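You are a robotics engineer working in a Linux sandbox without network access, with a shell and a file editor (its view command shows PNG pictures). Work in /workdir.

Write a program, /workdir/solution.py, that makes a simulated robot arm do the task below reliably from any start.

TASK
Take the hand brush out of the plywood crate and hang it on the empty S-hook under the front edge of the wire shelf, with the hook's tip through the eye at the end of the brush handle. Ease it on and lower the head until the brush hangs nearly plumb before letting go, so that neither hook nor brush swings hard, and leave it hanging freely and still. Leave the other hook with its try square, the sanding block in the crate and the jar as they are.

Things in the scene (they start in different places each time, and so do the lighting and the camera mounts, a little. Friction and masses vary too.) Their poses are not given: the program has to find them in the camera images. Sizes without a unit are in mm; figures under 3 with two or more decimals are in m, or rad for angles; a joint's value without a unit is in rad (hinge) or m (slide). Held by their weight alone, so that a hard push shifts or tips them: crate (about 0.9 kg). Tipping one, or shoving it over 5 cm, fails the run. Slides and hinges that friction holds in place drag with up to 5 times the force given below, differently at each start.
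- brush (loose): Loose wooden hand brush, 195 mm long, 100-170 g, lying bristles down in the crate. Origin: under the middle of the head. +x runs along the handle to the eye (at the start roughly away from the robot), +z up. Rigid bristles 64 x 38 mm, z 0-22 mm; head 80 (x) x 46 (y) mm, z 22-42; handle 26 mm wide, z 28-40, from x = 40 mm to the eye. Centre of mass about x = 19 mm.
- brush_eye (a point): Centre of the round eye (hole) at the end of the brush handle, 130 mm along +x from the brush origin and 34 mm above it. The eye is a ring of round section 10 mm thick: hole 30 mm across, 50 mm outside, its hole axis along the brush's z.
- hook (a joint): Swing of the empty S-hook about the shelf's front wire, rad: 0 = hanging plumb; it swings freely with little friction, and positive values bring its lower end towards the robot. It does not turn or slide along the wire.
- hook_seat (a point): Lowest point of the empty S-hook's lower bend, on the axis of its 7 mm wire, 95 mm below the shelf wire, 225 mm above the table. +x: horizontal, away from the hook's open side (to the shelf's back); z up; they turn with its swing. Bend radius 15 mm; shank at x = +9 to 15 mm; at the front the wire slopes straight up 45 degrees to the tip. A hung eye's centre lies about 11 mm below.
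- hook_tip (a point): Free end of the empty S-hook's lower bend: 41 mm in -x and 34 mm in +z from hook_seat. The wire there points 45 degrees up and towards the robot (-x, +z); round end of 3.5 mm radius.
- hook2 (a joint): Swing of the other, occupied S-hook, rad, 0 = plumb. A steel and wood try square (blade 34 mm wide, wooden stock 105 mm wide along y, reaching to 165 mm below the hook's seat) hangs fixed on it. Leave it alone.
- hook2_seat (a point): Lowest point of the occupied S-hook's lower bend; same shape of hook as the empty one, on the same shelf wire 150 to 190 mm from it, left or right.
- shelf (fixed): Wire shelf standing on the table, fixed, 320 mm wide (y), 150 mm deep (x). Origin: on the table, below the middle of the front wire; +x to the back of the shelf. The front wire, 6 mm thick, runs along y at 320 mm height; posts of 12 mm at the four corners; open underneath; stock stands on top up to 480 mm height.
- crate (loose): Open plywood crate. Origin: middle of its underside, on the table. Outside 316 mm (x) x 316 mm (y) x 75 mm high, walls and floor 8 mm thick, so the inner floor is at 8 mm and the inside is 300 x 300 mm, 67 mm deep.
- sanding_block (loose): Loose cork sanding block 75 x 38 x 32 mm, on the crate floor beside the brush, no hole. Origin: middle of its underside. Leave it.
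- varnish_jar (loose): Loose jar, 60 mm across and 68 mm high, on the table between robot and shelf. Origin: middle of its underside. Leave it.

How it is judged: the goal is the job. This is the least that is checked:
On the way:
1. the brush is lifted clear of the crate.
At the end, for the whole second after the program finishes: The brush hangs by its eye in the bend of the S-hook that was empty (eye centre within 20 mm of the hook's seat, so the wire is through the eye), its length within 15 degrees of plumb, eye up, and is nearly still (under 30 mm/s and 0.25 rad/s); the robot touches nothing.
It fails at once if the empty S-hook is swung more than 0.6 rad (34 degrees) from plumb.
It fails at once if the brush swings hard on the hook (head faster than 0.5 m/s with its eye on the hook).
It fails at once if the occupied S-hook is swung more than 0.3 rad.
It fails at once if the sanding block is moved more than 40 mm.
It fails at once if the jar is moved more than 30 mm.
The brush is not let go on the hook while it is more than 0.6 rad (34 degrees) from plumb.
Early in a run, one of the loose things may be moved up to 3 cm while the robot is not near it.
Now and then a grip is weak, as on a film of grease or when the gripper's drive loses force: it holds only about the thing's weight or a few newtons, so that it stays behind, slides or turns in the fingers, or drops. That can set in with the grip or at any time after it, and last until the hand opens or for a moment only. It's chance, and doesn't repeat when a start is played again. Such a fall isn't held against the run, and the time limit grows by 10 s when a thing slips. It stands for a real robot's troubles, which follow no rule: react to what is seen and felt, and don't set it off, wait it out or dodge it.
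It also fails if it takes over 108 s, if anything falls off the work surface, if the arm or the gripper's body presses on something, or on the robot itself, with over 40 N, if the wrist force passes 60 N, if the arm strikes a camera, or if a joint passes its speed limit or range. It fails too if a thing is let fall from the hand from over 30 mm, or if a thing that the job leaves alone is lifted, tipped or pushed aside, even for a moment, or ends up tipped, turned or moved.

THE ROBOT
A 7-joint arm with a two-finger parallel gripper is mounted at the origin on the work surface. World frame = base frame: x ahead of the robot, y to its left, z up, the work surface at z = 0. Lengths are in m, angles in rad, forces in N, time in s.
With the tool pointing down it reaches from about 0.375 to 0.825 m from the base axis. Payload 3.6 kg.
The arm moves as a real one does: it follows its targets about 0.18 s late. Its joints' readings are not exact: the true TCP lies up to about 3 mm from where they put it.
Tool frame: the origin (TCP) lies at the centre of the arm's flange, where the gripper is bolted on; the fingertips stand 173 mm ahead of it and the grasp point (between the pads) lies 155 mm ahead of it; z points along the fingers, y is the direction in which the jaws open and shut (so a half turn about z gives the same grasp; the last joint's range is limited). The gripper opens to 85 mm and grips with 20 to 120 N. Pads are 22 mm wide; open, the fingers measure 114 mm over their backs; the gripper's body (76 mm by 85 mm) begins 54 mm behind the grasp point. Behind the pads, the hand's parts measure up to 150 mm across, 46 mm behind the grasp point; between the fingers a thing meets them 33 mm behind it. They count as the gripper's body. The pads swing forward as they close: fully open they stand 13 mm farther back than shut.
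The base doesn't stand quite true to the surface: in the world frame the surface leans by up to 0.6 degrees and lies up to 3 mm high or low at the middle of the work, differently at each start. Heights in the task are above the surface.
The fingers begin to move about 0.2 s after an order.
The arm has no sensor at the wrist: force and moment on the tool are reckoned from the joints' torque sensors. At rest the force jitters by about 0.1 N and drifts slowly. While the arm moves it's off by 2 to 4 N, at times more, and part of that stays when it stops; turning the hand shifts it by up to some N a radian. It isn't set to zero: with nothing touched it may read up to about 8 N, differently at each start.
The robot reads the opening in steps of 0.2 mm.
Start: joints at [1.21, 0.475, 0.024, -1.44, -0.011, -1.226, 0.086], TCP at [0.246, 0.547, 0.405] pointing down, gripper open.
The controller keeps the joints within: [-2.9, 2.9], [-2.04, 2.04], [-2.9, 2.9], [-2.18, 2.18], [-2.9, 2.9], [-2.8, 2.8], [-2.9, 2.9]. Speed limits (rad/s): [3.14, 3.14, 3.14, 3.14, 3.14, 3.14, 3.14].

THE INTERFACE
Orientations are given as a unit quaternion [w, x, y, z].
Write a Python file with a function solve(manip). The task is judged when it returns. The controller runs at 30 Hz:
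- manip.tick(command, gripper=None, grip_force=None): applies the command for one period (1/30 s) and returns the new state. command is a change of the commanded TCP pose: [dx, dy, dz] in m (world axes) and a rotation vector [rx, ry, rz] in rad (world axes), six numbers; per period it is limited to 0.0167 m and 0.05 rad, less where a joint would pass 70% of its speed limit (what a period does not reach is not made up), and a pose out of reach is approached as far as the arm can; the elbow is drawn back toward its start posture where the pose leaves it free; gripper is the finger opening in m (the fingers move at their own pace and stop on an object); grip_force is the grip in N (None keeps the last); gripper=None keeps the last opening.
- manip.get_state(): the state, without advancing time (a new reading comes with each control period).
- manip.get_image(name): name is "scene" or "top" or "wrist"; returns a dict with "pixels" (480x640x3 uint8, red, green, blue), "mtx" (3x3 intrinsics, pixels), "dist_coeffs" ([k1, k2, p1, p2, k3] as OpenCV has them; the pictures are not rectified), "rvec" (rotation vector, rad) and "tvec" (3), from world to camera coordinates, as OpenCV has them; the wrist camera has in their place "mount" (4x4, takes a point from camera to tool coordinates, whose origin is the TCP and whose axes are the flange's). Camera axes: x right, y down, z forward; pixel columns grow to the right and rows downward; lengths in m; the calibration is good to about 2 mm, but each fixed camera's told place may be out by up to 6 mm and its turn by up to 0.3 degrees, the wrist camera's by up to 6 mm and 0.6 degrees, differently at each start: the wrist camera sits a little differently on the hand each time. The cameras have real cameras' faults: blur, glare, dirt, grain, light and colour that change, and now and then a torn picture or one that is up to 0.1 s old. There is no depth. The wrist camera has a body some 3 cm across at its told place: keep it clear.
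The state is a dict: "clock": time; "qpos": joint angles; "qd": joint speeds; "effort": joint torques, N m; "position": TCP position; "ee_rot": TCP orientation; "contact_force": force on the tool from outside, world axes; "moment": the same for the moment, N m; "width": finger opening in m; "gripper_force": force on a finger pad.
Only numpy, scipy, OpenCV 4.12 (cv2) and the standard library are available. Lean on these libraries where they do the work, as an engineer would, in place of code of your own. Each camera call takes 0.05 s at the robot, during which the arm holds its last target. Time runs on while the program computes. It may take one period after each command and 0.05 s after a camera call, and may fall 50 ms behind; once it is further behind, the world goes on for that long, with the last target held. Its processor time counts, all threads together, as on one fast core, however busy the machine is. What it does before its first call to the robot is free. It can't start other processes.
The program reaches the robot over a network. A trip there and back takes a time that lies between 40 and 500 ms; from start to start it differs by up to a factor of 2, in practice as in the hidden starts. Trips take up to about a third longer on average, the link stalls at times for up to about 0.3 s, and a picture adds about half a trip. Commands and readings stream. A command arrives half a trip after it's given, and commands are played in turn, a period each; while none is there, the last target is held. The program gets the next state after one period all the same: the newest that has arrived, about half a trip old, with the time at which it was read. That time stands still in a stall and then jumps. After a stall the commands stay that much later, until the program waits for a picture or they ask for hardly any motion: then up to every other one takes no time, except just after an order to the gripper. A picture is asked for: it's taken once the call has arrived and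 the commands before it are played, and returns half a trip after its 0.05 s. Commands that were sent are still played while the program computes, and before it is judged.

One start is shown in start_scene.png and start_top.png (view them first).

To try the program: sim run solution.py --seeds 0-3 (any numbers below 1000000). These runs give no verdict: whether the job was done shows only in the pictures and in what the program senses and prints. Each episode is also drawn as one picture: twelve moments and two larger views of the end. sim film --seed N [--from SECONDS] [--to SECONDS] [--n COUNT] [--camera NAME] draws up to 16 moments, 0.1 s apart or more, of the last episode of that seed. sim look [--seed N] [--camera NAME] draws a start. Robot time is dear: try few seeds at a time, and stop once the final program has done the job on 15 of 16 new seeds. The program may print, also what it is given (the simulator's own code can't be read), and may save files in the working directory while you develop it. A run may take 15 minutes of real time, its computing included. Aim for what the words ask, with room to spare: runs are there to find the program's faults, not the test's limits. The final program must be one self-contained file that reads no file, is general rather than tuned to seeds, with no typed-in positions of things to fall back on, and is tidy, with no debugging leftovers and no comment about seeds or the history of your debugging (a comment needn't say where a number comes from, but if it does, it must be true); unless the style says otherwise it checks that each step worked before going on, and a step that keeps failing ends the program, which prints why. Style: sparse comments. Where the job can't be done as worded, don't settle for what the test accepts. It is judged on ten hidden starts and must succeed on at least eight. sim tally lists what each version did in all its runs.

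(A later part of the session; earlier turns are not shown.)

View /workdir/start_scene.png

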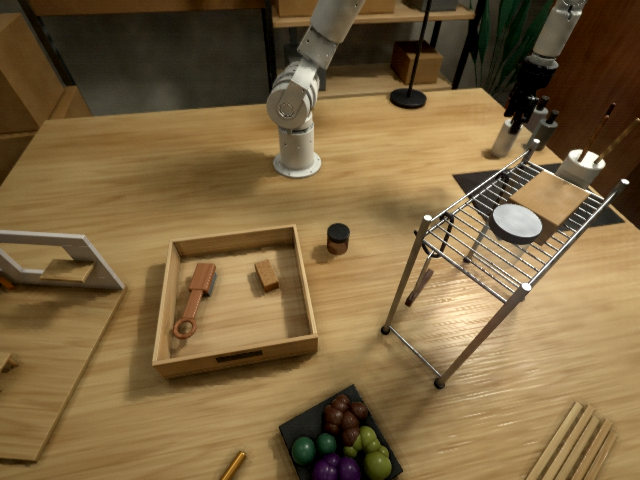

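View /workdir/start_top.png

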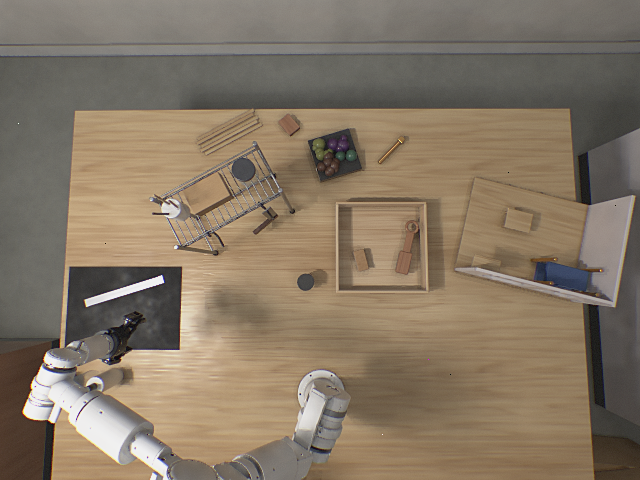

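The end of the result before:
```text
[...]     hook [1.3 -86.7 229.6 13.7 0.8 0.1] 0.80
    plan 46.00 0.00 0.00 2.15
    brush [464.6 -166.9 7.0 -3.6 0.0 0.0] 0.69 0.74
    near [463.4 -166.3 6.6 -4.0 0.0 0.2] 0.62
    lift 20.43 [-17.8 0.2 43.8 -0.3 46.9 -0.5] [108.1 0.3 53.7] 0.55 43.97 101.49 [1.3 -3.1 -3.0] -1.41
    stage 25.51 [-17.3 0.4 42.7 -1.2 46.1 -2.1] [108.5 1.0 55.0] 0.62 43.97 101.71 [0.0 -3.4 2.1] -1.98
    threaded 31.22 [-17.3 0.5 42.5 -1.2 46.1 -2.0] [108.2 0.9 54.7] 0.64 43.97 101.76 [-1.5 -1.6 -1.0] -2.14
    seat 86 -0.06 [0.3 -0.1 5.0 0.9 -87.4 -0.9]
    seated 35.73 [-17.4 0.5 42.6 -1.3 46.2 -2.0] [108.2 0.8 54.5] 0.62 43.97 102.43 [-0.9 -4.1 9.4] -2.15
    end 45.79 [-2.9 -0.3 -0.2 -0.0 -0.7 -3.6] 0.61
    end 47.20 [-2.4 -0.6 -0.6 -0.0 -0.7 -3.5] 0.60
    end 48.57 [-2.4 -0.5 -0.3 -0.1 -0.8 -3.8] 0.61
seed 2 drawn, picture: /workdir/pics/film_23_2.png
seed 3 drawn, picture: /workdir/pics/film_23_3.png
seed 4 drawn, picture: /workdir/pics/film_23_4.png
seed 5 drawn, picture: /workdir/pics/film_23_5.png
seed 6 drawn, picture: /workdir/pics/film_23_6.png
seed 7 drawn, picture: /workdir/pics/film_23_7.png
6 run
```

```bash
cd /workdir/dev; cat > t7.py <<'E'
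from v import *
import p1_vision as P
D=[]
tl=[48,42,52,48,42.3,42,49,46];gx=[-22,-9,-31,-23,-17,-9,-26,-17]
JAR=circle(0,.03,170,18);BLK=polygon([(.0375,.019),(-.0375,.019),(-.0375,-.019),(.0375,-.019),(.0375,.019)],.008)
for k in range(8):
    d=rec(f'a_{k}');V=views(d);m=calibrate_mount(V[2])[0];V=views(d,m);D.append(V)
    S=find_shelf(V[:2])[0];H=spot_hooks(V[3],S)
    print(k,[[round(float(square_evidence([v],h)),2) for v in (V[3],V[1],V[0])] for h,_ in H])
    C=find_crate(V[:2])[0];c=C[:2,3]
    for vs in (V[:2],[V[5]],[V[-1]]):
        a,s=find_outline(vs,RIM_OUTLINE,.075,np.arange(-15,15)*DEG,(c-.05,c+.05),red=False);j,s2=find_outline(vs,JAR,.068,[0],red=False);print('   ',sh(a)[[0,1,3]],round(s,2),sh(j)[:2],round(s2,2))
for rh,rn in ((.002,.002),(.003,.003),(.004,.003),(.005,.003),(.006,.003),(.004,.004),(.005,.004),(.005,.005),(.003,.002),(.004,.002)):
    P.BRUSH=Shape([box(*HEAD,rh),box(*HANDLE,rn),box(*BRISTLES,.0005),wire(EYE+arc(.02,-175,175,30),.005)],BRUSH.solids)
    R=[]
    for k,V in enumerate(D):
        held=inv(shift(gx[k]/1e3,0,.042)@raised(-tl[k]*DEG)@DOWN@shift(z=-.155))
        R.append([])
        for v in V[7:10]:
            b,q=fit_held(v,held);R[-1].append(np.r_[q,sh(inv(v.tool@held@pose(EYE))@b@pose(EYE))])
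    R=np.array(R);print(rh,rn,R.mean((0,1)),R.std(1).mean(0))
E
python3 t7.py
```

```text
0 [[0.05, 0.01, 0.04], [0.76, 0.23, 0.34]]
    [ 497. -225.    4.] 0.62 [400. 110.] 0.7
    [ 515. -225.    5.] 0.34 [307.  26.] 0.63
    [ 497. -228.    4.] 0.64 [391. 107.] 0.72
1 [[0.19, 0.02, 0.53], [0.74, 0.6, 0.37]]
    [ 530. -252.   -4.] 0.61 [412.  77.] 0.69
    [ 530. -249.   -3.] 0.35 [ 361. -232.] 0.56
    [ 536. -252.   -4.] 0.68 [421.  68.] 0.82
2 [[0.05, 0.03, 0.1], [0.6, 0.72, 0.33]]
    [ 533. -243.    5.] 0.59 [424.  68.] 0.81
    [ 479. -258.    5.] 0.33 [415.  68.] 0.64
    [ 536. -243.    6.] 0.59 [427.  68.] 0.79
3 [[0.09, 0.03, 0.05], [0.62, 0.49, 0.24]]
    [ 527. -222.   -3.] 0.61 [406.  65.] 0.78
    [ 497. -216.   -3.] 0.37 [424.  -4.] 0.6
    [ 530. -219.   -3.] 0.66 [415.  62.] 0.84
4 [[0.05, 0.02, 0.13], [0.61, 0.55, 0.33]]
    [ 527. -204.    4.] 0.62 [397.  68.] 0.82
    [ 500. -201.    7.] 0.4 [394.  77.] 0.74
    [ 530. -204.    4.] 0.65 [400.  68.] 0.81
5 [[1.05, 0.68, 1.0], [0.09, 0.04, 0.33]]
    [ 539. -210.   -2.] 0.57 [415.  47.] 0.79
    [ 491. -255.    0.] 0.36 [277. -85.] 0.54
    [ 542. -213.    0.] 0.61 [415.  47.] 0.78
6 [[0.6, 0.47, 0.56], [0.27, 0.2, 0.35]]
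    [ 542. -213.   -5.] 0.6 [400.  35.] 0.8
    [ 542. -213.   -6.] 0.29 [397.  47.] 0.6
    [ 545. -213.   -4.] 0.68 [409.  38.] 0.8
7 [[0.08, 0.06, 0.06], [0.98, 0.61, 0.53]]
    [ 518. -240.    6.] 0.63 [403.  65.] 0.81
    [ 518. -237.    7.] 0.35 [397.  71.] 0.72
    [ 521. -240.    6.] 0.67 [403.  68.] 0.82
0.002 0.002 [ 0.539 -1.113 -1.213 -1.671 -0.487  0.167  0.733] [0.034 0.791 0.494 0.546 0.213 0.244 0.174]
0.003 0.003 [ 0.565 -0.771 -1.196 -0.271 -0.508 -0.196  0.7  ] [0.034 0.432 0.366 0.446 0.215 0.22  0.179]
0.004 0.003 [ 0.593  0.329 -1.358 -0.325 -0.633  0.004  0.608] [0.038 0.419 0.156 0.287 0.135 0.125 0.222]
0.005 0.003 [ 0.601  1.    -1.113 -0.317 -0.504  0.171  0.438] [0.034 0.482 0.299 0.377 0.157 0.165 0.213]
0.006 0.003 [ 0.632  2.096 -0.871 -0.442 -0.417  0.383  0.296] [0.036 0.34  0.309 0.668 0.138 0.249 0.135]
0.004 0.004 [ 0.57   0.121 -1.062  0.717 -0.446 -0.392  0.65 ] [0.032 0.617 0.171 0.349 0.118 0.206 0.191]
0.005 0.004 [ 0.598  0.746 -1.046  0.717 -0.479 -0.238  0.542] [0.033 0.649 0.087 0.274 0.1   0.118 0.163]
0.005 0.005 [ 0.572  0.817 -0.671  1.833 -0.246 -0.646  0.542] [0.034 0.545 0.218 0.519 0.17  0.24  0.2  ]
0.003 0.002 [ 0.577 -0.592 -1.458 -1.246 -0.637  0.158  0.658] [0.035 0.472 0.346 0.419 0.143 0.178 0.13 ]
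0.004 0.002 [ 0.59   0.367 -1.371 -1.417 -0.638  0.412  0.417] [0.033 0.462 0.383 0.577 0.182 0.224 0.169]
```

```bash
cd /workdir/dev; python3 - <<'E'
s=open('p1_vision.py').read()
s=s.replace('''BRUSH = Shape([box(*HEAD, .004), box(*HANDLE, .003), box(*BRISTLES, .0005),
               wire(EYE + arc(.020, -175, 175, 30), .005)],
              [HEAD, HANDLE, BRISTLES, ((.106, -.014, .027), (.115, .014, .041))])
''','''NECK = ((.106, -.014, .027), (.115, .014, .041))
WOODEN_PARTS = [box(*HEAD, .006), box(*HANDLE, .003), wire(EYE + arc(.020, -175, 175, 30), .005)]
WOOD = Shape(WOODEN_PARTS, [HEAD, HANDLE, NECK])
BRUSH = Shape(WOODEN_PARTS + [box(*BRISTLES, .0005)], [HEAD, HANDLE, NECK, BRISTLES])
BRUSH_BALLS = BRUSH.rows[:len(BRUSH.rows) // 2:3, [0, 1, 2, 12]]
FLIP = pose(EYE) @ rolled(np.pi) @ pose(-EYE)
''')
s=s.replace("HEAD = ((-.040","MIDDLE = np.array([.057, 0, .034])\nHEAD = ((-.040")
s=s.replace("HOOK_DROP = .095\n","").replace("HOOK_DROP",".095")
s=s[:s.index('def find_outline')]
s+='''def find_outline(views, outline, z, yaws, area=WORKSPACE, red=False, avoid=None):
    """Finds a level outline (rows of x, y, direction of the normal) at height z."""
    cell = .003
    margin = int(norm(outline[:, :2], axis=1).max() / cell) + 2
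    grid = plane(area[0] - margin * cell, area[1] + margin * cell, z, cell)
    allowed = True if avoid is None else KDTree(avoid[:, :2]).query(grid[..., :2])[0] > .014
    directions = arc(1, 0, 345, 24)[:, :2].astype("f4")
    layers = np.zeros((24, *grid.shape[:2]), "f4")
    for view in views:
        uv = view.project(grid)
        flat = cv2.GaussianBlur(sample(view.colours, uv), (0, 0), .8)
        slope = np.array(np.gradient(flat[..., 1 if red else 0]))
        size = norm(slope, axis=0)
        seen = ((uv > 0) & (uv < (639, 479))).all(2) & allowed
        if seen.any():
            along = np.tensordot(directions, seen * slope / (size + 2 * np.median(size[seen]) + 1e-3), 1)
            layers += (-along if red else abs(along)) / len(views)
    return sweep(outline[:, :2], lambda k, yaw: layers[round((outline[k, 2] + yaw) / (15 * DEG)) % 24],
                 yaws, cell, margin, area[0])


def around(point, radius):
    return point[:2] - radius, point[:2] + radius


def rectangle(x, y, n):
    corners = np.array([(x, -y), (x, y), (-x, y), (-x, -y), (x, -y)])
    return np.vstack([np.c_[np.linspace(corners[k], corners[k + 1], 2 * n + 1)[1::2], np.full(n, k * np.pi / 2)]
                      for k in range(4)])


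def find_crate(views, area=WORKSPACE):
    rim = np.vstack([rectangle(h, h, 12) for h in (.149, .159)])
    return find_outline(views, rim, .075, np.arange(-45, 45) * DEG, area)


def find_jar(views, area):
    lid = np.c_[arc(.03, 0, 340, 18)[:, :2], np.arange(0, 360, 20) * DEG]
    return find_outline(views, lid, .068, [0], area)


def find_block(views, crate, brush):
    return find_outline(views, rectangle(.0375, .019, 7), .04, np.arange(0, 180, 5) * DEG, around(crate[:2, 3], .125),
                        red=True, avoid=apply(brush, BRUSH_BALLS[:, :3]))


def grounded(T, floor):
    """T moved up or down until the brush touches the floor."""
    return shift(z=floor - (apply(T, BRUSH_BALLS[:, :3])[:, 2] - BRUSH_BALLS[:, 3]).min()) @ T


def lie(pitch, roll, floor=.004):
    return grounded(raised(pitch * DEG) @ rolled(roll * DEG) @ pose(-MIDDLE), floor)


UPRIGHT = lie(0, 0, .008)
LIES = [lie(pitch, roll) for pitch in (0, 20, -22, 40, -44) for roll in (0, 80, -80, 180)]


def spot_brush(views, lying, area=WORKSPACE):
    """Rough pose of the brush, supposing that it lies so."""
    p, n = WOOD.silhouette(apply(inv(lying), (.1, .1, 10)))
    p, n = apply(lying, p[::2]), n[::2] @ lying[:3, :3].T
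    outline = np.c_[p[:, :2], np.arctan2(n[:, 1], n[:, 0])]
    T, score = find_outline(views, outline, p[:, 2].mean(), np.arange(0, 360, 4) * DEG, area, red=True)
    return T @ lying, score


def colour_match(view, brush):
    """Correlation of the picture's redness with the brush drawn at this pose."""
    def paint(points, value):
        cv2.fillConvexPoly(drawn, cv2.convexHull(view.project(apply(brush, points)).astype("i4")), value)

    drawn = np.zeros((480, 640), "f4")
    ring = EYE + np.stack([arc(r, 0, 360, 17) + (0, 0, z) for r in (.016, .024) for z in (-.004, .004)], 1)
    parts = [(list(product(*zip(*solid))), value) for solid, value in ((BRISTLES, -.5), (HEAD, 1), (HANDLE, 1))]
    parts += [(ring[k:k + 2].reshape(-1, 3), 1) for k in range(16)]
    for part in parts if inv(view.T @ brush)[2, 3] > HEAD[0][2] else parts[::-1]:
        paint(*part)
    near = cv2.dilate((drawn != 0).astype("u1"), np.ones((21, 21), "u1")) > 0
    near[310:] = False
    if near.sum() < 500 or np.ptp(drawn[near]) == 0:
        return 0.
    return np.corrcoef(drawn[near], view.colours[..., 1][near])[0, 1]


def most_likely(fits, views):
    return max(fits, key=lambda f: f[1] + .3 * np.mean([colour_match(v, f[0]) for v in views]))


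def calibrate_mount(view):
    """Corrects the wrist camera's place from where it sees the open pads."""
    x, quality = fit_shape(PADS, [view], lambda x, v: inv(pose(x) @ v.mount), [.004] * 3, 30, 475)
    return pose(x) @ view.mount, quality


def spot_hooks(view, shelf):
    dark = cv2.GaussianBlur(np.minimum(view.thin_dark(45), .9), (0, 0), 3)
    dark -= cv2.GaussianBlur(dark, (0, 0), 14)
    ys = np.arange(-.129, .13, .003)
    variants = [shift(dx, 0, SEAT_HEIGHT) @ yawed(a) for dx in np.arange(-.012, .013, .003)
                for a in np.arange(-.4, .41, .1)]
    lines = np.array([apply(T, HOOK_LINE) for T in variants])
    scores = np.array([sample(dark, view.project(apply(shelf @ shift(y=y), lines))).mean(1) for y in ys])
    best, apart = scores.max(1), ys - ys[:, None]
    pairs = np.where((apart > .14) & (apart < .2), best + best[:, None], -1)
    guesses = [shelf @ shift(y=ys[i]) @ variants[scores[i].argmax()]
               for i in np.unravel_index(pairs.argmax(), pairs.shape)]
    return [fit_pose(HOOK, [view], T, (.005, .005, .002, .003, .01, .15))[0] for T in guesses]


def square_evidence(views, hook):
    """How much the place under a hook looks like the try square's dark stock."""
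    stocks = np.array([np.linspace((dx, y, z), (dx, y + .07, z), 12) for dx in np.arange(-.016, .017, .004)
                       for y in (-.075, .005) for z in (-.158, -.148)])
    return sum(np.percentile(sample(v.thin_dark(11 if v.tool is None else 35), v.project(apply(hook, stocks))),
                             25, axis=1).max() for v in views)


def slipped(x):
    """A motion between the pads, in the tool frame."""
    return shift(z=.162) @ pose(x[:3], x[3:]) @ shift(z=-.162)


def fit_held(view, held):
    """The held brush's pose, its quality, and the pose in the tool frame if it sat square between the pads."""
    x, quality = fit_shape(BRUSH, [view], lambda x, v: inv(v.mount) @ slipped(x) @ held,
                           (.004, .001, .004, .015, .05, .015), 50, 375)
    return view.tool @ slipped(x) @ held, quality, slipped(x * (1, 0, 1, 0, 1, 0)) @ held
'''
open('p1_vision.py','w').write(s)
E
cat > p2_arm.py <<'E'


# ---------------------------------------------------------------- arm

JOINT_AXES = np.array([(0, 0, 1), (0, 1, 0), (0, 0, 1), (0, -1, 0), (0, 0, 1), (0, -1, 0), (0, 0, 1)])
LINKS = [shift(*p) for p in ((0, .0709, .2478), (0, 0, .4887), (0, -.0607, 0), (0, 0, .396), (0, -.0558, 0),
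                             (0, 0, .1431))] + [yawed(np.pi)]
JOINT_RANGE = np.array([2.7, 1.9, 2.7, 2.17, 2.7, 2.3, 2.7])
POSTURE = np.array([1.21, .475, .024, -1.44, -.011, -1.226, .086])
POSTURE_PULL = np.array([0, 1, 1, 1, 1, 1, 0]) * .5
GRASP_POINT = shift(z=.155)
CAMERA = (.0707, -.0158, .0316)


def kinematics(q):
    """Tool pose, Jacobian and the joints' places."""
    T, places, axes = np.eye(4), [], []
    for axis, link, angle in zip(JOINT_AXES, LINKS, q):
        places.append(T[:3, 3])
        axes.append(T[:3, :3] @ axis)
        T = T @ pose(r=axis * angle) @ link
    return T, np.vstack([np.cross(axes, T[:3, 3] - places).T, np.transpose(axes)]), np.array(places)


def subdivide(poses, length, angle):
    path = list(poses[:1])
    for start, goal in zip(poses, poses[1:]):
        d = delta(start, goal)
        n = int(max(norm(d[:3]) / length, norm(d[3:]) / angle)) + 1
        path += [blend(start, goal, (k + 1) / n) for k in range(n)]
    return path


def rehearse(q, goals):
    """Joints, their places and the tool pose, as the controller will take them through the goals."""
    T, J, places = kinematics(q)
    for target in subdivide([T, *goals], .03, .2)[1:]:
        for pull in (.25 * POSTURE_PULL * (POSTURE - q), np.zeros(7)):
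            q = q + pull + J.T @ np.linalg.solve(J @ J.T + 1e-4 * np.eye(6), delta(T, target) - J @ pull)
            T, J, places = kinematics(q)
        yield q if norm(delta(T, target)) < .02 else q * 0 + np.pi, places, T


def joints_at(T):
    *_, (q, _, _) = rehearse(np.r_[np.arctan2(T[1, 3], T[0, 3]), POSTURE[1:]], [T])
    return q


def moved(T, balls):
    return np.c_[apply(T, balls[:, :3]), balls[:, 3]]


def hand_balls(opening, held=None):
    """The hand, and the brush in it, as balls (x, y, z, radius) in the tool frame."""
    h = opening / 2
    corners = [(.007, h + .004, .167), (.007, h + .004, .152), (.007, h + .0105, .147), (.010, h + .0105, .128),
               (.010, .060 + h / 4, .100), (.010, .060 + h / 4, .080)]
    finger = np.vstack([np.linspace(a, b, 4)[:3] for a, b in zip(corners, corners[1:])] + corners[-1:])
    balls = [(sx * x, sy * y, z, .004) for x, y, z in finger for sx in (-1, 1) for sy in (-1, 1)]
    balls += [(x, y, z, .015) for x in (-.023, .023) for y in (-.028, 0, .028) for z in (.086, .065, .04, .015)]
    balls += [(0, 0, z, .038) for z in np.arange(-.15, .01, .025)] + [(*CAMERA, .02)]
    return np.array(balls) if held is None else np.vstack([balls, moved(held, BRUSH_BALLS)])


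class Pressed(Retry):
    pass


class Arm:
    def __init__(self, manip):
        self.manip = manip
        self.state = manip.get_state()
        self.target = self.pose()
        self.trail = [self.target]
        self.free_force = np.array(self.state["contact_force"])
        self.force_limit = 28
        self.mount = None
        self.holding = False

    def pose(self):
        return pose(self.state["position"], Rotation.from_quat(np.roll(self.state["ee_rot"], -1)).as_rotvec())

    def step(self, target, **order):
        self.state = self.manip.tick(delta(self.target, target), **order)
        self.target = target
        self.trail.append(target)
        if self.holding and self.state["width"] < .007:
            self.holding = False
            raise Retry("the brush slipped out of the fingers")
        if norm(self.state["contact_force"] - self.free_force) > self.force_limit:
            self.back_off()
            raise Retry("the hand pressed on something")

    def back_off(self):
        limit, self.force_limit = self.force_limit, np.inf
        try:
            earlier = [T for T in self.trail[:-20] if norm(T[:3, 3] - self.state["position"]) > .01]
            self.move(self.pose(), *earlier[-1:], speed=.4, turn=1.2, ease=.1)
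            self.wait(1)
        finally:
            self.force_limit = limit

    def wait(self, seconds):
        for _ in range(round(seconds / DT)):
            self.step(self.target)

    def move(self, *goals, speed=.3, turn=.9, ease=.6):
        path = subdivide([self.target, *goals], speed * DT, turn * DT)
        half = round(ease / DT / 2)
        window = np.hanning(2 * half + 3)[1:-1]
        path = convolve1d(path[:1] * half + path + path[-1:] * half, window / window.sum(), axis=0, mode="nearest")
        u, _, vt = np.linalg.svd(path[:, :3, :3])
        path[:, :3, :3] = u @ vt
        for target in path[1:]:
            self.step(target)

    def settle(self):
        self.wait(.4)
        for _ in range(12):
            before = self.state
            self.wait(.133)
            position, elapsed = self.state["position"], self.state["clock"] - before["clock"]
            if norm(position - before["position"]) < .015 * elapsed and norm(position - self.target[:3, 3]) < .012:
                return

    def grip(self, opening, force=None):
        self.step(self.target, gripper=opening, grip_force=force)

    def let_go(self, seconds):
        self.holding = False
        for gap in np.linspace(-.001, .016, round(seconds / DT)) + self.state["width"]:
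            self.grip(min(gap, .085), 20)
        self.wait(.4)

    def look(self, name):
        image = self.manip.get_image(name)
        self.state = self.manip.get_state()
        return View(image, self.pose(), self.mount) if name == "wrist" else View(image)

    def look_at_rest(self):
        self.settle()
        view = self.look("wrist")
        self.target = view.tool  # commands are increments, and their sum drifts
        return view
E
python3 - <<'E'
s=open('/workdir/dev/p2_arm.py').read().replace('class Pressed(Retry):\n    pass\n\n\n','');open('/workdir/dev/p2_arm.py','w').write(s)
E
cat > p3_job.py <<'E'


# ---------------------------------------------------------------- planning

PLUMB = 87.5 * DEG  # the bristles' weight makes the brush hang a little off vertical
SEATED = .0075
SPARE_OPENING = .018


def inverted(held):
    return held[2, 2] > 0


def hanging_grasp(tilt, bristles_up=False):
    """Brush in the tool frame. The elbow needs the hand to lean over the handle; the camera stays below the hook."""
    if bristles_up:
        at = FLIP @ shift(-.012, 0, .070)
    else:
        at = shift(.116 - .142 * np.sin(tilt + 30 * DEG) + .09 * (48 * DEG - tilt), 0, .042)
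    return GRASP_POINT @ inv(at @ raised(-tilt) @ DOWN)


def plain_grasps(brush):
    """Ways to hold the brush, as (brush in the tool frame, width), the steepest and best balanced first."""
    holds = [(shift(x, 0, .033), .046, abs(x - .02)) for x in (.02, -.02)]
    holds += [(shift(.015, 0, .008), .038, .02), (shift(.06, 0, .034), .026, .04), (shift(.085, 0, .034), .026, .07)]
    holds += [(shift(x, 0, z) @ rolled(np.pi / 2), width, abs(x - .02))
              for x, z, width in ((.015, .021, .042), (-.015, .021, .042), (.065, .034, .012))]
    grasps = []
    for (at, width, lever), angle, side in product(holds, np.arange(0, 360, 15) * DEG, (0, np.pi)):
        held = shift(z=.161) @ inv(at @ raised(angle) @ yawed(side))
        tool = brush @ inv(held)
        if tool[2, 2] < -.7 and (width != .038 or held[2, 2] > .9):
            grasps.append((5 * lever + 2 * tool[2, 2] - .1 * held[0, 0], held, width))
    return [g[1:] for g in sorted(grasps, key=lambda g: g[0])]


def on_hook(hook, x, z, pitch, held):
    if inverted(held):
        return hook @ shift(x, 0, z) @ raised(pitch + np.pi - 2 * PLUMB) @ pose(-CROWN) @ FLIP
    return hook @ shift(x, 0, z) @ raised(pitch) @ pose(-CROWN)


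def threading(hook, pitch, held):
    """Tool poses that take the eye from ahead of the tip, down the slope, to just above the seat."""
    poses = []
    for along, above, angle in ((.068, .019, 60), (.048, .019, 65), (.030, .017, 72), (.012, .0145, 78)):
        x, z = np.array([above - along, above + along]) / np.sqrt(2) + (-.0106, .0044)
        poses.append(on_hook(hook, x, z, angle * DEG, held))
    return [T @ inv(held) for T in poses + [on_hook(hook, .0005, .0135, pitch, held)]]


class World:
    """Where things are, and which motions fit between them."""

    shelf = crate = jar = hook = other_hook = block = None

    def update(self):
        boxes = [(self.shelf, (-.02, -.166, .30), (.156, .166, .37)), (self.shelf, (.02, -.16, .37), (.156, .17, .48)),
                 (self.jar, (-.035, -.035, 0), (.035, .035, .072))]
        for y in (-.16, .16):
            boxes += [(self.shelf, (x - .006, y - .006, 0), (x + .006, y + .006, .32)) for x in (0, .15)]
            boxes += [(self.shelf, (-.01, y - .006, 0), (.16, y + .006, .04))]
        boxes += [(self.crate @ yawed(k * np.pi / 2), (.15, -.158, 0), (.158, .158, .075)) for k in range(4)]
        # The table beyond the crate and the shelf is not surveyed: keep out.
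        side = np.sign((inv(self.shelf) @ self.crate)[1, 3])
        boxes += [(shift(y=self.crate[1, 3] + .75 * side), (-1, -.48, 0), (2, .48, .35)),
                  (self.shelf @ shift(y=-.85 * side), (-1, -.5, 0), (1, .5, .2)),
                  (self.crate, (.22, -1, 0), (1, 1, .1))]
        if self.hook is not None:
            boxes += [(self.other_hook, (-.05, -.02, -.17), (.02, .02, .1)),
                      (self.other_hook, (-.015, -.025, -.17), (.015, .092, -.135))]
        if self.block is not None:
            boxes += [(self.block, (-.042, -.024, 0), (.042, .024, .044))]
        if self.hook is not None:
            boxes += [(self.hook, (-.046, -.005, -.005), (.02, .005, .1))]
        self.frames = np.array([inv(T @ pose(np.add(lo, hi) / 2)) for T, lo, hi in boxes])
        self.halves = np.array([np.subtract(hi, lo) / 2 for _, lo, hi in boxes])

    def clearance(self, balls, at_hook=False):
        outside = abs(self.frames[:, :3, :3] @ balls[:, :3].T + self.frames[:, :3, 3:]) - self.halves[..., None]
        distance = norm(np.maximum(outside, 0), axis=1) + np.minimum(outside.max(1), 0) - balls[:, 3]
        return (distance[:-1] if at_hook else distance).min()

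    def room(self, q, goals, balls, at_hook=False):
        """Clearance and the joints' spare range at each step of a motion."""
        steps = []
        for q, places, T in rehearse(q, goals):
            elbow, housing, wrist = places[3], places[5], places[6]
            arm = np.vstack([np.c_[np.linspace(wrist, 1.7 * housing - .7 * wrist, 4), np.full(4, .052)],
                             np.c_[np.linspace(housing, elbow, 10), np.linspace(.045, .075, 10)]])
            steps.append((self.clearance(np.vstack([moved(T, balls), arm]), at_hook), (JOINT_RANGE - abs(q)).min()))
        return np.transpose(steps)

    def can_reach(self, approach, goal, balls, margin):
        there = moved(goal, balls)
        if self.clearance(there) < margin or (there[:, 2] - there[:, 3]).min() < self.floor(goal @ GRASP_POINT) + .003:
            return False
        clearance, spare = self.room(joints_at(approach), [goal], balls)
        return clearance.min() >= margin and spare.min() > 0

    def floor(self, T):
        return .008 if abs(inv(self.crate) @ T)[:2, 3].max() < .158 else 0.

    def drawn_back(self, T, x=-.2):
        """The tool pose moved away from the shelf until its grasp point is at most at x."""
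        excess = (inv(self.shelf) @ T @ GRASP_POINT)[0, 3] - x
        return pose(-self.shelf[:3, 0] * max(excess, 0)) @ T

    def route(self, q, start, goal, balls):
        def high(T):
            x, y = (self.drawn_back(T) @ GRASP_POINT)[:2, 3]
            return shift(x, y, .43) @ yawed(np.arctan2(y, x)) @ DOWN

        best = np.inf, None
        for leave in ([], [shift(z=.09) @ start], [start @ shift(z=-.1)], [shift(z=.05) @ self.drawn_back(start)]):
            for via in ([], [self.drawn_back(blend(([start] + leave)[-1], goal, .5))], [high(start), high(goal)]):
                clearance, spare = self.room(q, leave + via + [goal], balls)
                risk = np.maximum(.02 - clearance, 0) ** 2 * 50 + np.maximum(-spare, 0)
                if risk.sum() < .001:
                    return leave + via + [goal]
                if risk.sum() < best[0]:
                    best = risk.sum(), leave + via + [goal]
        return best[1]

    def shelf_view(self, y):
        return self.shelf @ shift(-.10, y, .41) @ raised(28 * DEG) @ DOWN @ inv(pose(CAMERA))

    def view_of(self, point, height, aside=0.):
        """A tool pose that shows this place on the table above the fingers in the wrist picture."""
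        facing = shift(*point[:2]) @ yawed(np.arctan2(point[1], point[0]))
        for ahead in np.arange(max(.03, .43 - norm(point[:2])), -.3, -.01):
            x, y = apply(inv(self.shelf) @ facing, (ahead, aside, 0))[:2]
            if x < -.11 or abs(y) > .27:
                break
        lean = 6 * DEG - np.arctan2(ahead, height)
        return facing @ shift(ahead, aside, height) @ raised(lean) @ DOWN @ inv(pose(CAMERA))

    def hanging_path(self, held, spare_needed=0., exact=False):
        """The threading path for this grasp and whether it fits, giving up a few degrees if need be."""
        best = -np.inf, None
        for twist, short in np.array([(0, 0), (-5, 0), (5, 0), (-5, 3), (-9, 3), (-9, 7)][:3 if exact else 6]) * DEG:
            path = threading(self.hook @ yawed(twist), PLUMB - short, held)
            goals = path[1:] + [shift(z=-.008) @ path[-1]]
            clearance, spare = self.room(joints_at(path[0]), goals, hand_balls(.06), at_hook=True)
            camera = KDTree(apply(self.hook, HOOK_LINE)).query([apply(T, CAMERA) for T in goals])[0]
            slack = min(clearance.min() - .004 * exact, camera.min() - .026, (spare.min() - spare_needed) / 3)
            if slack > 0:
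                return path, True
            if slack > best[0]:
                best = slack, path
        return best[1], False

    def grasp_for_hanging(self, bristles_up):
        for tilt in (52, 56) if bristles_up else (42, 45, 48, 50, 52):
            held = hanging_grasp(tilt * DEG, bristles_up)
            if self.hanging_path(held, .035, exact=True)[1]:
                break
        return held

    def carrying(self, tool, held, goal):
        """Tool poses from the place of the grasp, over the crate's rim and along the shelf, to the goal."""
        def level(point, yaw):
            return pose(point) @ yawed(yaw) @ DOWN @ inv(GRASP_POINT)

        here = (tool @ GRASP_POINT)[:3, 3]
        start, end = apply(inv(self.shelf), [here, (goal @ GRASP_POINT)[:3, 3]])[:, 1]
        start = np.clip(start, -.2, .2)
        return [grounded(tool @ held, .12) @ inv(held), level((*here[:2], .165), heading(tool)),
                level(apply(self.shelf, (-.225, start, .165)), heading(self.shelf) + start),
                level(apply(self.shelf, (-.225, end, .165)), heading(goal)), goal]

    @cached_property
    def spots(self):
        return [(shift(x, y) @ yawed(yaw * DEG), abs(yaw) / 60 + 5 * np.hypot(x, y))
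                for x in (-.07, -.035, 0, .035, .07) for y in (-.08, -.05, -.025, 0, .025, .05, .08)
                for yaw in (0, -15, 15, -45, 45, -90, 90, -135, 135, 180)]

    def resting_place(self, held, width, tolerance=np.inf):
        """A tool pose that lays the brush in the crate, flat or so that it settles flat."""
        hand, options = hand_balls(width + SPARE_OPENING), []
        for pitch, roll in product((0, -12, -24), (0, 180, 27, -27)):
            lying = lie(pitch, roll, .011)
            if (lying @ inv(held))[2, 2] < -.4:
                extra = abs(pitch) / 4 + (roll == 180) + 2 * (abs(roll) == 27)
                options += [(cost + extra, self.crate @ spot @ lying) for spot, cost in self.spots]
        ranked = []
        for cost, brush in options:
            gap = min(self.clearance(moved(brush, BRUSH_BALLS)), self.clearance(moved(brush @ inv(held), hand)) + .006)
            if gap > .01 and cost < tolerance:
                ranked.append((cost - 40 * min(gap, .03), brush @ inv(held)))
        for _, tool in sorted(ranked, key=lambda r: r[0])[:25]:
            if self.can_reach(shift(z=.1) @ tool, tool, hand, .004):
                return tool
        return None


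# ---------------------------------------------------------------- the job

class Job:
    def __init__(self, manip):
        self.arm, self.world = Arm(manip), World()
        self.near = None  # where the brush was last known to be
        self.fallen = False
        self.held = self.held_square = None

    def say(self, text):
        print(f"{self.arm.state['clock']:5.1f} s: {text}")

    def travel(self, goal, *then):
        arm = self.arm
        balls = hand_balls(arm.state["width"], self.held if arm.holding else None)
        arm.move(*self.world.route(joints_at(arm.target), arm.target, goal, balls), *then)

    def survey_table(self):
        arm, world = self.arm, self.world
        views = [arm.look("scene"), arm.look("top")]
        self.top = views[1]
        world.shelf, shelf_score = find_shelf(views)
        world.crate, crate_score = find_crate(views)
        world.jar, jar_score = find_jar(views, around(.65 * world.shelf[:2, 3], .17))
        brush, brush_score = spot_brush(views, UPRIGHT, around(world.crate[:2, 3], .15))
        mount, pads_score = calibrate_mount(arm.look("wrist"))
        log("table", shelf_score, crate_score, jar_score, brush_score, pads_score, world.shelf, world.jar)
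        for name, seen in (("shelf", shelf_score > .12), ("crate", crate_score > .45), ("jar", jar_score > .4),
                           ("brush", brush_score > .3), ("finger pads", pads_score > .35)):
            if not seen:
                raise Retry(f"cannot make out the {name}")
        arm.mount, self.near = mount, apply(brush, MIDDLE)
        world.update()

    def survey_hooks(self):
        arm, world = self.arm, self.world
        self.travel(world.shelf_view(0))
        first = arm.look_at_rest()
        hooks = spot_hooks(first, world.shelf)
        evidence = [square_evidence([first, self.top], hook) for hook in hooks]
        if np.ptp(evidence) < .1:
            raise Retry("cannot tell which hook is empty")
        empty, other = (hooks[k] for k in np.argsort(evidence))
        arm.move(world.shelf_view(1.8 * (inv(world.shelf) @ empty)[1, 3]))
        empty, quality = fit_pose(HOOK, [first, arm.look_at_rest()], empty, (.005, .005, .005, .01, .02, .1))
        log("hook", inv(world.shelf) @ empty, quality, *evidence)
        if quality < .5:
            raise Retry("cannot make out the empty hook")
        world.hook, world.other_hook = pose(empty[:3, 3]) @ yawed(heading(empty)), other
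        world.update()

    def find_upright_brush(self):
        self.travel(self.world.view_of(self.near, .36))
        view = self.arm.look_at_rest()
        guess, _ = spot_brush([view], UPRIGHT, around(self.near, .07))
        brush, quality = fit_pose(BRUSH, [view], guess, (.004, .004, .003, .01, .01, .05), MIDDLE)
        log("upright", brush, quality, colour_match(view, brush))
        return brush if quality > .5 and colour_match(view, brush) > .45 else None, view

    def find_fallen_brush(self):
        arm, world = self.arm, self.world
        self.travel(world.view_of(self.near, .40))
        views = [arm.look_at_rest()]
        guesses = [spot_brush(views, lying, around(self.near, .15)) for lying in LIES]
        self.near = apply(max(guesses, key=lambda g: g[1])[0], MIDDLE)
        aside = -.09 if apply(inv(world.shelf), self.near)[1] < -.2 else .09 * np.sign(world.shelf[1, 3] - self.near[1])
        self.travel(world.view_of(self.near, .38, aside))
        views.append(arm.look_at_rest())
        sigma = np.array([.007, .007, .007, .15, .1, .1])
        fits = sorted((fit_pose(BRUSH, views, T, sigma, MIDDLE) for T, _ in guesses), key=lambda f: -f[1])
        brush, quality = most_likely([fit_pose(BRUSH, views, T, sigma, MIDDLE) for T, _ in fits[:8]], views)
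        log("fallen", brush, quality, colour_match(views[1], brush))
        return brush if quality > .42 else None, views[1]

    def locate(self):
        """Finds the brush, and anew the loose things around it."""
        arm, world, brush = self.arm, self.world, None
        if not self.fallen:
            brush, view = self.find_upright_brush()
        if brush is None:
            brush, view = self.find_fallen_brush()
        scene = arm.look("scene")
        self.fallen = brush is None
        if brush is None:
            self.near = apply(max((spot_brush([scene], lying) for lying in LIES[:4]), key=lambda g: g[1])[0], MIDDLE)
            raise Retry("cannot make out the brush")
        crate, score = find_crate([scene], around(world.crate[:2, 3], .05))
        if score > .45:
            world.crate = crate
        jar, jar_score = find_jar([scene], around(world.jar[:2, 3], .045))
        if jar_score > .65:
            world.jar = jar
        block, block_score = max((find_block([v], world.crate, brush) for v in (view, scene)), key=lambda b: b[1])
        if block_score > .35:
            world.block = block
        log("things", inv(crate) @ brush, score, jar, jar_score, inv(crate) @ block, block_score)
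        world.update()
        self.near = apply(brush, MIDDLE)
        return brush

    def track(self, view):
        """Measures the brush in the hand. Returns how far its eye has moved there, or None if it is not made out."""
        fit = fit_held(view, self.held_square)
        if fit[1] < .48:
            starts = [slipped((0, 0, 0, 0, -angle * DEG, 0)) @ self.held_square @ shift(slide)
                      for angle in (*range(-18, 36, 6), *range(36, 170, 10)) for slide in (0, -.012, .012)]
            fits = sorted((fit_held(view, held) for held in starts), key=lambda f: -f[1])
            other = most_likely(fits[:5], [view])
            log("wide", fit[1], other[1], colour_match(view, other[0]))
            if other[1] > fit[1] + .08:
                fit = other
        before = apply(self.held, EYE)
        log("track", self.arm.state["clock"], inv(fit[0]) @ view.tool @ GRASP_POINT @ DOWN, fit[1], self.arm.state["width"] * 1e3, self.arm.state["gripper_force"], self.arm.state["qpos"][3])
        if fit[1] < .36:
            return None
        self.held, self.held_square = inv(view.tool) @ fit[0], fit[2]
        return norm(apply(self.held, EYE) - before)

    def take(self, brush, held, width, approach):
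        """Closes on the brush and lifts it a little; if it does not come along, lets go and backs away."""
        arm, tool = self.arm, brush @ inv(held)
        self.held = self.held_square = held
        arm.move(tool, speed=.08)
        arm.wait(.2)
        arm.grip(0, 90)
        arm.wait(.8)
        arm.move(shift(z=.022) @ tool, speed=.08)
        arm.wait(.2)
        change = self.track(arm.look("wrist"))
        if abs(arm.state["width"] - width + .002) < .004 and change is not None and change < .013:
            arm.holding = True
            return
        if arm.state["width"] > .007:
            arm.move(shift(z=.004) @ tool, speed=.06)
        arm.grip(width + SPARE_OPENING)
        arm.wait(.7)
        arm.move(approach)
        raise Retry("the brush did not come along as it was gripped")

    def put_down(self):
        arm = self.arm
        tool = self.world.resting_place(self.held, arm.state["width"])
        if tool is None:
            raise Failure("there is no way to lay the brush down as it sits in the hand")
        self.travel(shift(z=.1) @ tool, shift(z=.03) @ tool)
        if (self.track(arm.look_at_rest()) or 0) > .015:
            raise Retry("the brush moved in the hand on the way to the crate")
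        arm.move(grounded(tool @ self.held, .010) @ inv(self.held), speed=.04)
        arm.wait(.2)
        self.near, self.fallen = apply(tool @ self.held, MIDDLE), False
        arm.let_go(.4)
        arm.move(tool @ shift(z=-.03), shift(z=.1) @ tool @ shift(z=-.03), speed=.2)

    def move_to_clear_place(self, brush):
        world = self.world
        reachable = []
        for held, width in plain_grasps(brush):
            tool, hand = brush @ inv(held), hand_balls(width + SPARE_OPENING)
            if len(reachable) < 6 and world.can_reach(tool @ shift(z=-.09), tool, hand, .001):
                reachable.append((held, width, tool @ shift(z=-.09)))
        for tolerance, (held, width, approach) in product((1, np.inf), reachable):
            if world.resting_place(held, width, tolerance) is not None:
                self.say("moving the brush to where it can be gripped for hanging")
                self.arm.grip(width + SPARE_OPENING)
                self.travel(approach)
                self.arm.settle()
                self.arm.target = self.arm.pose()
                self.take(brush, held, width, approach)
                return self.put_down()
        raise Failure("the brush lies where the hand cannot get at it")

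    def pick(self):
        arm, world = self.arm, self.world
        for _ in range(3):
            brush = self.locate()
            held = world.grasp_for_hanging(bristles_up=brush[2, 2] < 0)
            tool, width = brush @ inv(held), .038 if inverted(held) else .046
            approach, hand = shift(z=.11) @ tool, hand_balls(width + SPARE_OPENING)
            if abs(brush[2, 1]) < .5 and world.can_reach(approach, tool, hand, 0):
                way = world.carrying(tool, held, world.hanging_path(held)[0][0])
                clearance, spare = world.room(joints_at(way[0]), way[1:-1], hand_balls(width, held))
                log("direct", world.clearance(moved(tool, hand)) * 1e3, clearance.min() * 1e3, spare.min())
                if clearance.min() > .003 and spare.min() > -.02:
                    break
            self.move_to_clear_place(brush)
        else:
            raise Retry("the brush still cannot be gripped for hanging")
        arm.grip(width + SPARE_OPENING)
        self.travel(approach, shift(z=.05) @ tool)
        brush, quality = fit_pose(BRUSH, [arm.look_at_rest()], brush, (.003, .003, .003, .005, .005, .015))
        log("near", brush, quality)
        if quality < .4:
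            raise Retry("the brush is not where it was seen")
        self.take(brush, held, width, approach)

    def carry(self):
        arm, world = self.arm, self.world
        path, fits = world.hanging_path(self.held)
        if not fits:
            raise Retry("the hook cannot be reached with this grip")
        arm.move(*world.carrying(arm.target, self.held, path[0]), speed=.25)
        for _ in range(3):
            change = self.track(arm.look_at_rest())
            path, fits = world.hanging_path(self.held, -.02)
            if not fits:
                break
            if change is not None and change < .005:
                return path
        raise Retry("the brush has turned in the hand")

    def crown(self):
        return apply(inv(self.world.hook) @ self.arm.pose() @ self.held, CROWN)

    def seat(self):
        """Lowers the brush until the hook is felt, or seen, to carry it."""
        arm, forces, expected = self.arm, [], self.held
        while apply(inv(self.world.hook) @ arm.target @ expected, CROWN)[2] > -.002:
            arm.step(shift(z=-.0026 * DT) @ arm.target)
            forces.append(arm.state["contact_force"][2])
            free = np.median(forces[-60:])
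            if len(forces) > 8 and np.mean(forces[-3:]) - free > 2.3:
                arm.wait(.6)
                log("seat", len(forces), self.crown() * 1e3, arm.state["contact_force"][2] - free)
                if arm.state["contact_force"][2] - free > 3.5:
                    arm.move(shift(z=.003) @ arm.target, ease=.2)
                    arm.wait(.7)
                    return True
        self.track(arm.look_at_rest())
        return norm(self.crown()[:2]) < .02 and .003 < self.crown()[2] < .015

    def thread(self, path):
        arm, world = self.arm, self.world
        arm.move(*path, speed=.035, turn=.3)
        self.track(arm.look_at_rest())
        if norm(self.crown() - (0, 0, .012)) < .03:
            path, _ = world.hanging_path(self.held, -.02)
            arm.move(path[-1], speed=.02, turn=.2, ease=.3)
            if self.seat():
                return arm.let_go(1)
        arm.move(*path[::-1], speed=.035, turn=.3)
        raise Retry("the eye is not on the hook")

    def withdraw(self):
        def hand(x, z, dip):
            return hook @ shift(x, 0, z) @ raised((90 - dip) * DEG) @ DOWN @ inv(GRASP_POINT)

        arm = self.arm
        hook = pose(self.world.hook[:3, 3]) @ yawed(heading(arm.target))
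        if (inv(hook) @ arm.target @ GRASP_POINT)[0, 3] > -.095:
            arm.move(hand(-.095, -.135, 71), speed=.07, turn=.35)
        arm.move(hand(-.15, -.07, 79), hand(-.13, .03, 70), self.world.shelf_view(0), speed=.2)

    def confirm(self):
        """Checks that the brush hangs on the hook, and waits until it is still."""
        arm, hook = self.arm, self.world.hook
        brush, seen, misses = on_hook(hook, 0, SEATED, PLUMB, self.held), [], 0
        arm.settle()
        while True:
            view = arm.look("wrist")
            fit, quality = fit_pose(BRUSH, [view], brush, (.002, .003, .004, .15, .05, .05), CROWN)
            log("end", arm.state["clock"], inv(on_hook(hook, 0, SEATED, PLUMB, self.held) @ pose(CROWN)) @ fit @ pose(CROWN), quality, colour_match(view, fit))
            if quality > .42 and norm(apply(fit, EYE) - hook[:3, 3]) < .025 and fit[2, 0] > np.cos(15 * DEG):
                brush = fit
                seen.append(apply(fit, [(0, .023, .034), (0, -.023, .034), EYE]))
            else:
                misses += 1
            if misses > 2 + len(seen):
                self.near, self.fallen = apply(hook, (-.05, 0, 0)), True
                raise Retry("the brush is not hanging on the hook")
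            if len(seen) >= 4 and np.ptp(view.project(seen[-4:]), axis=0).max() < 2:
                return self.say("the brush hangs still on the hook")
            if seen and arm.state["clock"] > 104:
                return self.say("the brush hangs on the hook; no time is left to see it come to rest")
            arm.wait(.15 * (len(seen) % 3))

    def hang(self):
        arm = self.arm
        if arm.holding:
            self.put_down()
        self.pick()
        path = self.carry()
        try:
            self.thread(path)
        except Retry as problem:
            if arm.holding:
                raise
            self.say(problem)
        self.withdraw()
        self.confirm()

    def attempt(self, step, tries):
        for _ in range(tries):
            try:
                return step()
            except Retry as problem:
                self.say(problem)
                reason = problem
                if isinstance(problem, Dropped):
                    self.near, self.fallen = apply(problem.tool @ self.held, MIDDLE), True
                    self.arm.grip(.085)
        raise Failure(f"after {tries} tries, {reason}")


def solve(manip):
    job = Job(manip)
    try:
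        job.attempt(job.survey_table, 4)
        job.attempt(job.survey_hooks, 3)
        job.attempt(job.hang, 6)
    except Failure as reason:
        job.say(f"giving up: {reason}")
E
python3 - <<'E'
import os;os.chdir('/workdir/dev')
s=open('p1_vision.py').read()
s=s.replace('''tried again."""
''','''tried again."""


class Dropped(Retry):
    def __init__(self, tool):
        super().__init__("the brush slipped out of the fingers")
        self.tool = tool
''');open('p1_vision.py','w').write(s)
s=open('p2_arm.py').read()
s=s.replace('''        self.state = self.manip.tick(delta(self.target, target), **order)
''','''        before, self.state = self.state, self.manip.tick(delta(self.target, target), **order)
''').replace('''        if self.holding and self.state["width"] < .007:
            self.holding = False
            raise Retry("the brush slipped out of the fingers")
''','''        if self.state["gripper_force"] > .5 and self.state["width"] > .007:
            self.last_grip = self.pose()
        if self.holding and self.state["width"] < .007:
            self.holding = False
            raise Dropped(self.last_grip)
''').replace("before, self.state = self.state, self.manip","self.state = self.manip").replace("        self.holding = False\n\n    def pose","        self.holding = False\n        self.last_grip = self.target\n\n    def pose");open('p2_arm.py','w').write(s)
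E
cat p1_vision.py p2_arm.py p3_job.py log.py > full.py; sed -i 's/from p1_vision/from full/' v.py
cat > t8.py <<'E'
from v import *
for k in range(8):
    d=rec(f'a_{k}');V=views(d);m=calibrate_mount(V[2])[0];V=views(d,m)
    w=World();w.shelf=find_shelf(V[:2])[0];w.crate=find_crate(V[:2])[0];w.jar,js=find_jar(V[:2],around(.65*w.shelf[:2,3],.17))
    b,bs=spot_brush(V[:2],UPRIGHT,around(w.crate[:2,3],.15));w.update()
    r0=w.route(POSTURE,V[2].tool,w.shelf_view(0),hand_balls(.085))
    H=spot_hooks(V[3],w.shelf);H.sort(key=lambda h:square_evidence([V[3],V[1]],h));w.hook,w.other_hook=H
    w.hook=fit_pose(HOOK,V[3:5],w.hook,(.005,.005,.005,.01,.02,.1))[0]
    g,_=spot_brush([V[5]],UPRIGHT,around(apply(b,MIDDLE),.07));b,q=fit_pose(BRUSH,[V[5]],g,(.004,.004,.003,.01,.01,.05),MIDDLE)
    bl=[find_block([v],w.crate,b) for v in (V[5],V[0])];w.block=max(bl,key=lambda b:b[1])[0];w.update()
    log(k,js,bs,q,colour_match(V[5],b),colour_match(V[5],b@FLIP),*[x for T,s in bl for x in ((inv(w.crate)@T)[:2,3]*1e3,s)])
    t=time.time();held=w.grasp_for_hanging(False);t1=time.time();tool=b@inv(held);hand=hand_balls(.064)
    path,ok=w.hanging_path(held);way=w.carrying(tool,held,path[0]);c,s=w.room(joints_at(way[0]),way[1:-1],hand_balls(.046,held))
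    vo=w.view_of(apply(b,MIDDLE),.36);t2=time.time();r=w.route(joints_at(V[4].tool),V[4].tool,vo,hand_balls(.085));t3=time.time()
    r2=w.route(joints_at(vo),vo,shift(z=.11)@tool,hand)
    log('  ',inv(held)@GRASP_POINT@DOWN,t1-t,ok,w.can_reach(shift(z=.11)@tool,tool,hand,0),w.clearance(moved(tool,hand))*1e3,w.room(joints_at(tool),[tool],hand)[0]*1e3,c.min()*1e3,s.min(),len(r0),len(r),len(r2),t3-t2, w.hanging_path(w.grasp_for_hanging(True))[1])
    t=time.time();p=w.resting_place(held,.046);log('   rest',inv(w.crate)@p@held,time.time()-t)
    for roll in (80,-80):
        bb=w.crate@lie(0,roll,.008);t=time.time();o=[]
        for h,wd in plain_grasps(bb)[:3]:
            p=w.resting_place(h,wd);o.append(None if p is None else inv(w.crate)@p@h)
        log('   side',*o,time.time()-t)
E
python3 t8.py
```

```text
0 0.75 0.61 0.65 0.43 0.29 [-48.8 -67.8] 0.52 [-46.1 -71.0] 0.45
   [-22.9 -0.0 42.0 0.0 48.0 -0.0] 0.07 True True 9.31 [9.3] 55.34 0.08 1 1 1 0.01 True
   rest [-57.0 25.0 11.0 -0.0 0.0 -0.0] 0.23
   side None None [-29.4 -9.6 52.8 -0.0 24.0 27.0] 0.38
   side None None None 0.30
1 0.73 0.61 0.84 0.92 0.19 [-51.6 63.6] 0.67 [-28.0 71.2] 0.60
   [-9.6 0.0 42.0 0.0 42.0 -0.0] 0.01 True True 10.83 [10.8] 44.02 0.22 1 1 1 0.01 True
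   rest [-57.0 -50.0 11.0 0.0 0.0 -0.0] 0.27
   side [-31.2 -81.8 52.8 15.0 24.0 27.0] None [-31.2 -81.8 52.8 15.0 24.0 27.0] 0.29
   side [56.4 -84.6 52.4 135.0 24.0 -27.0] [-21.4 9.6 52.4 -45.0 24.0 -27.0] None 0.37
2 0.81 0.70 0.85 0.92 0.20 [-56.3 -69.4] 0.62 [-41.1 -67.7] 0.57
   [-30.9 0.0 42.0 0.0 52.0 -0.0] 0.13 True True 12.34 [12.3] 53.73 0.06 1 1 1 0.01 True
   rest [-57.0 25.0 11.0 0.0 0.0 0.0] 0.16
   side [56.4 84.6 52.8 -135.0 24.0 27.0] None [-29.4 -9.6 52.8 0.0 24.0 27.0] 0.34
   side None None None 0.28
3 0.80 0.67 0.69 0.84 0.34 [-46.3 65.4] 0.58 [-129.0 113.6] 0.57
   [-9.6 0.0 42.0 0.0 42.0 -0.0] 0.03 True True 1.65 [1.6] 44.02 0.10 1 1 1 0.01 True
   rest [-57.0 -50.0 11.0 -0.0 0.0 0.0] 0.27
   side [-31.2 -81.8 52.8 15.0 24.0 27.0] None None 0.30
   side [56.4 -84.6 52.4 135.0 24.0 -27.0] [13.6 34.6 52.4 -45.0 24.0 -27.0] None 0.33
4 0.84 0.75 0.76 0.91 0.25 [-28.6 -62.7] 0.63 [-17.1 -69.8] 0.58
   [-16.4 0.0 42.0 -0.0 45.0 -0.0] 0.03 True True 5.53 [5.5] 49.52 0.14 1 1 1 0.01 True
   rest [-57.0 50.0 11.0 0.0 0.0 -0.0] 0.23
   side [56.4 84.6 52.8 -135.0 24.0 27.0] None [-58.2 31.6 52.8 -15.0 24.0 27.0] 0.29
   side None [-21.4 59.6 52.4 -45.0 24.0 -27.0] None 0.34
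5 0.80 0.63 0.80 0.90 0.29 [-51.2 69.1] 0.59 [-126.9 109.8] 0.47
   [-9.6 0.0 42.0 0.0 42.0 -0.0] 0.01 True True 10.38 [10.4] 44.02 0.13 1 1 1 0.01 True
   rest [-57.0 -25.0 11.0 0.0 0.0 0.0] 0.26
   side None None None 0.27
   side None [13.6 34.6 52.4 -45.0 24.0 -27.0] None 0.35
6 0.87 0.57 0.75 0.84 0.45 [-56.6 -64.2] 0.33 [-33.6 -86.3] 0.43
   [-22.9 -0.0 42.0 0.0 48.0 -0.0] 0.06 True True 3.49 [3.5] 45.66 0.07 1 1 1 0.01 True
   rest [-57.0 25.0 11.0 0.0 0.0 -0.0] 0.23
   side None None [-64.4 -9.6 52.8 -0.0 24.0 27.0] 0.36
   side None None None 0.31
7 0.83 0.68 0.75 0.84 0.38 [-53.9 -62.7] 0.52 [112.4 112.9] 0.46
   [-16.4 0.0 42.0 -0.0 45.0 -0.0] 0.05 True True 6.92 [6.9] 49.51 0.11 1 1 1 0.01 True
   rest [-57.0 50.0 11.0 0.0 0.0 -0.0] 0.25
   side [-34.6 56.4 52.8 -45.0 24.0 27.0] None [-29.4 -9.6 52.8 0.0 24.0 27.0] 0.33
   side None None None 0.32
```

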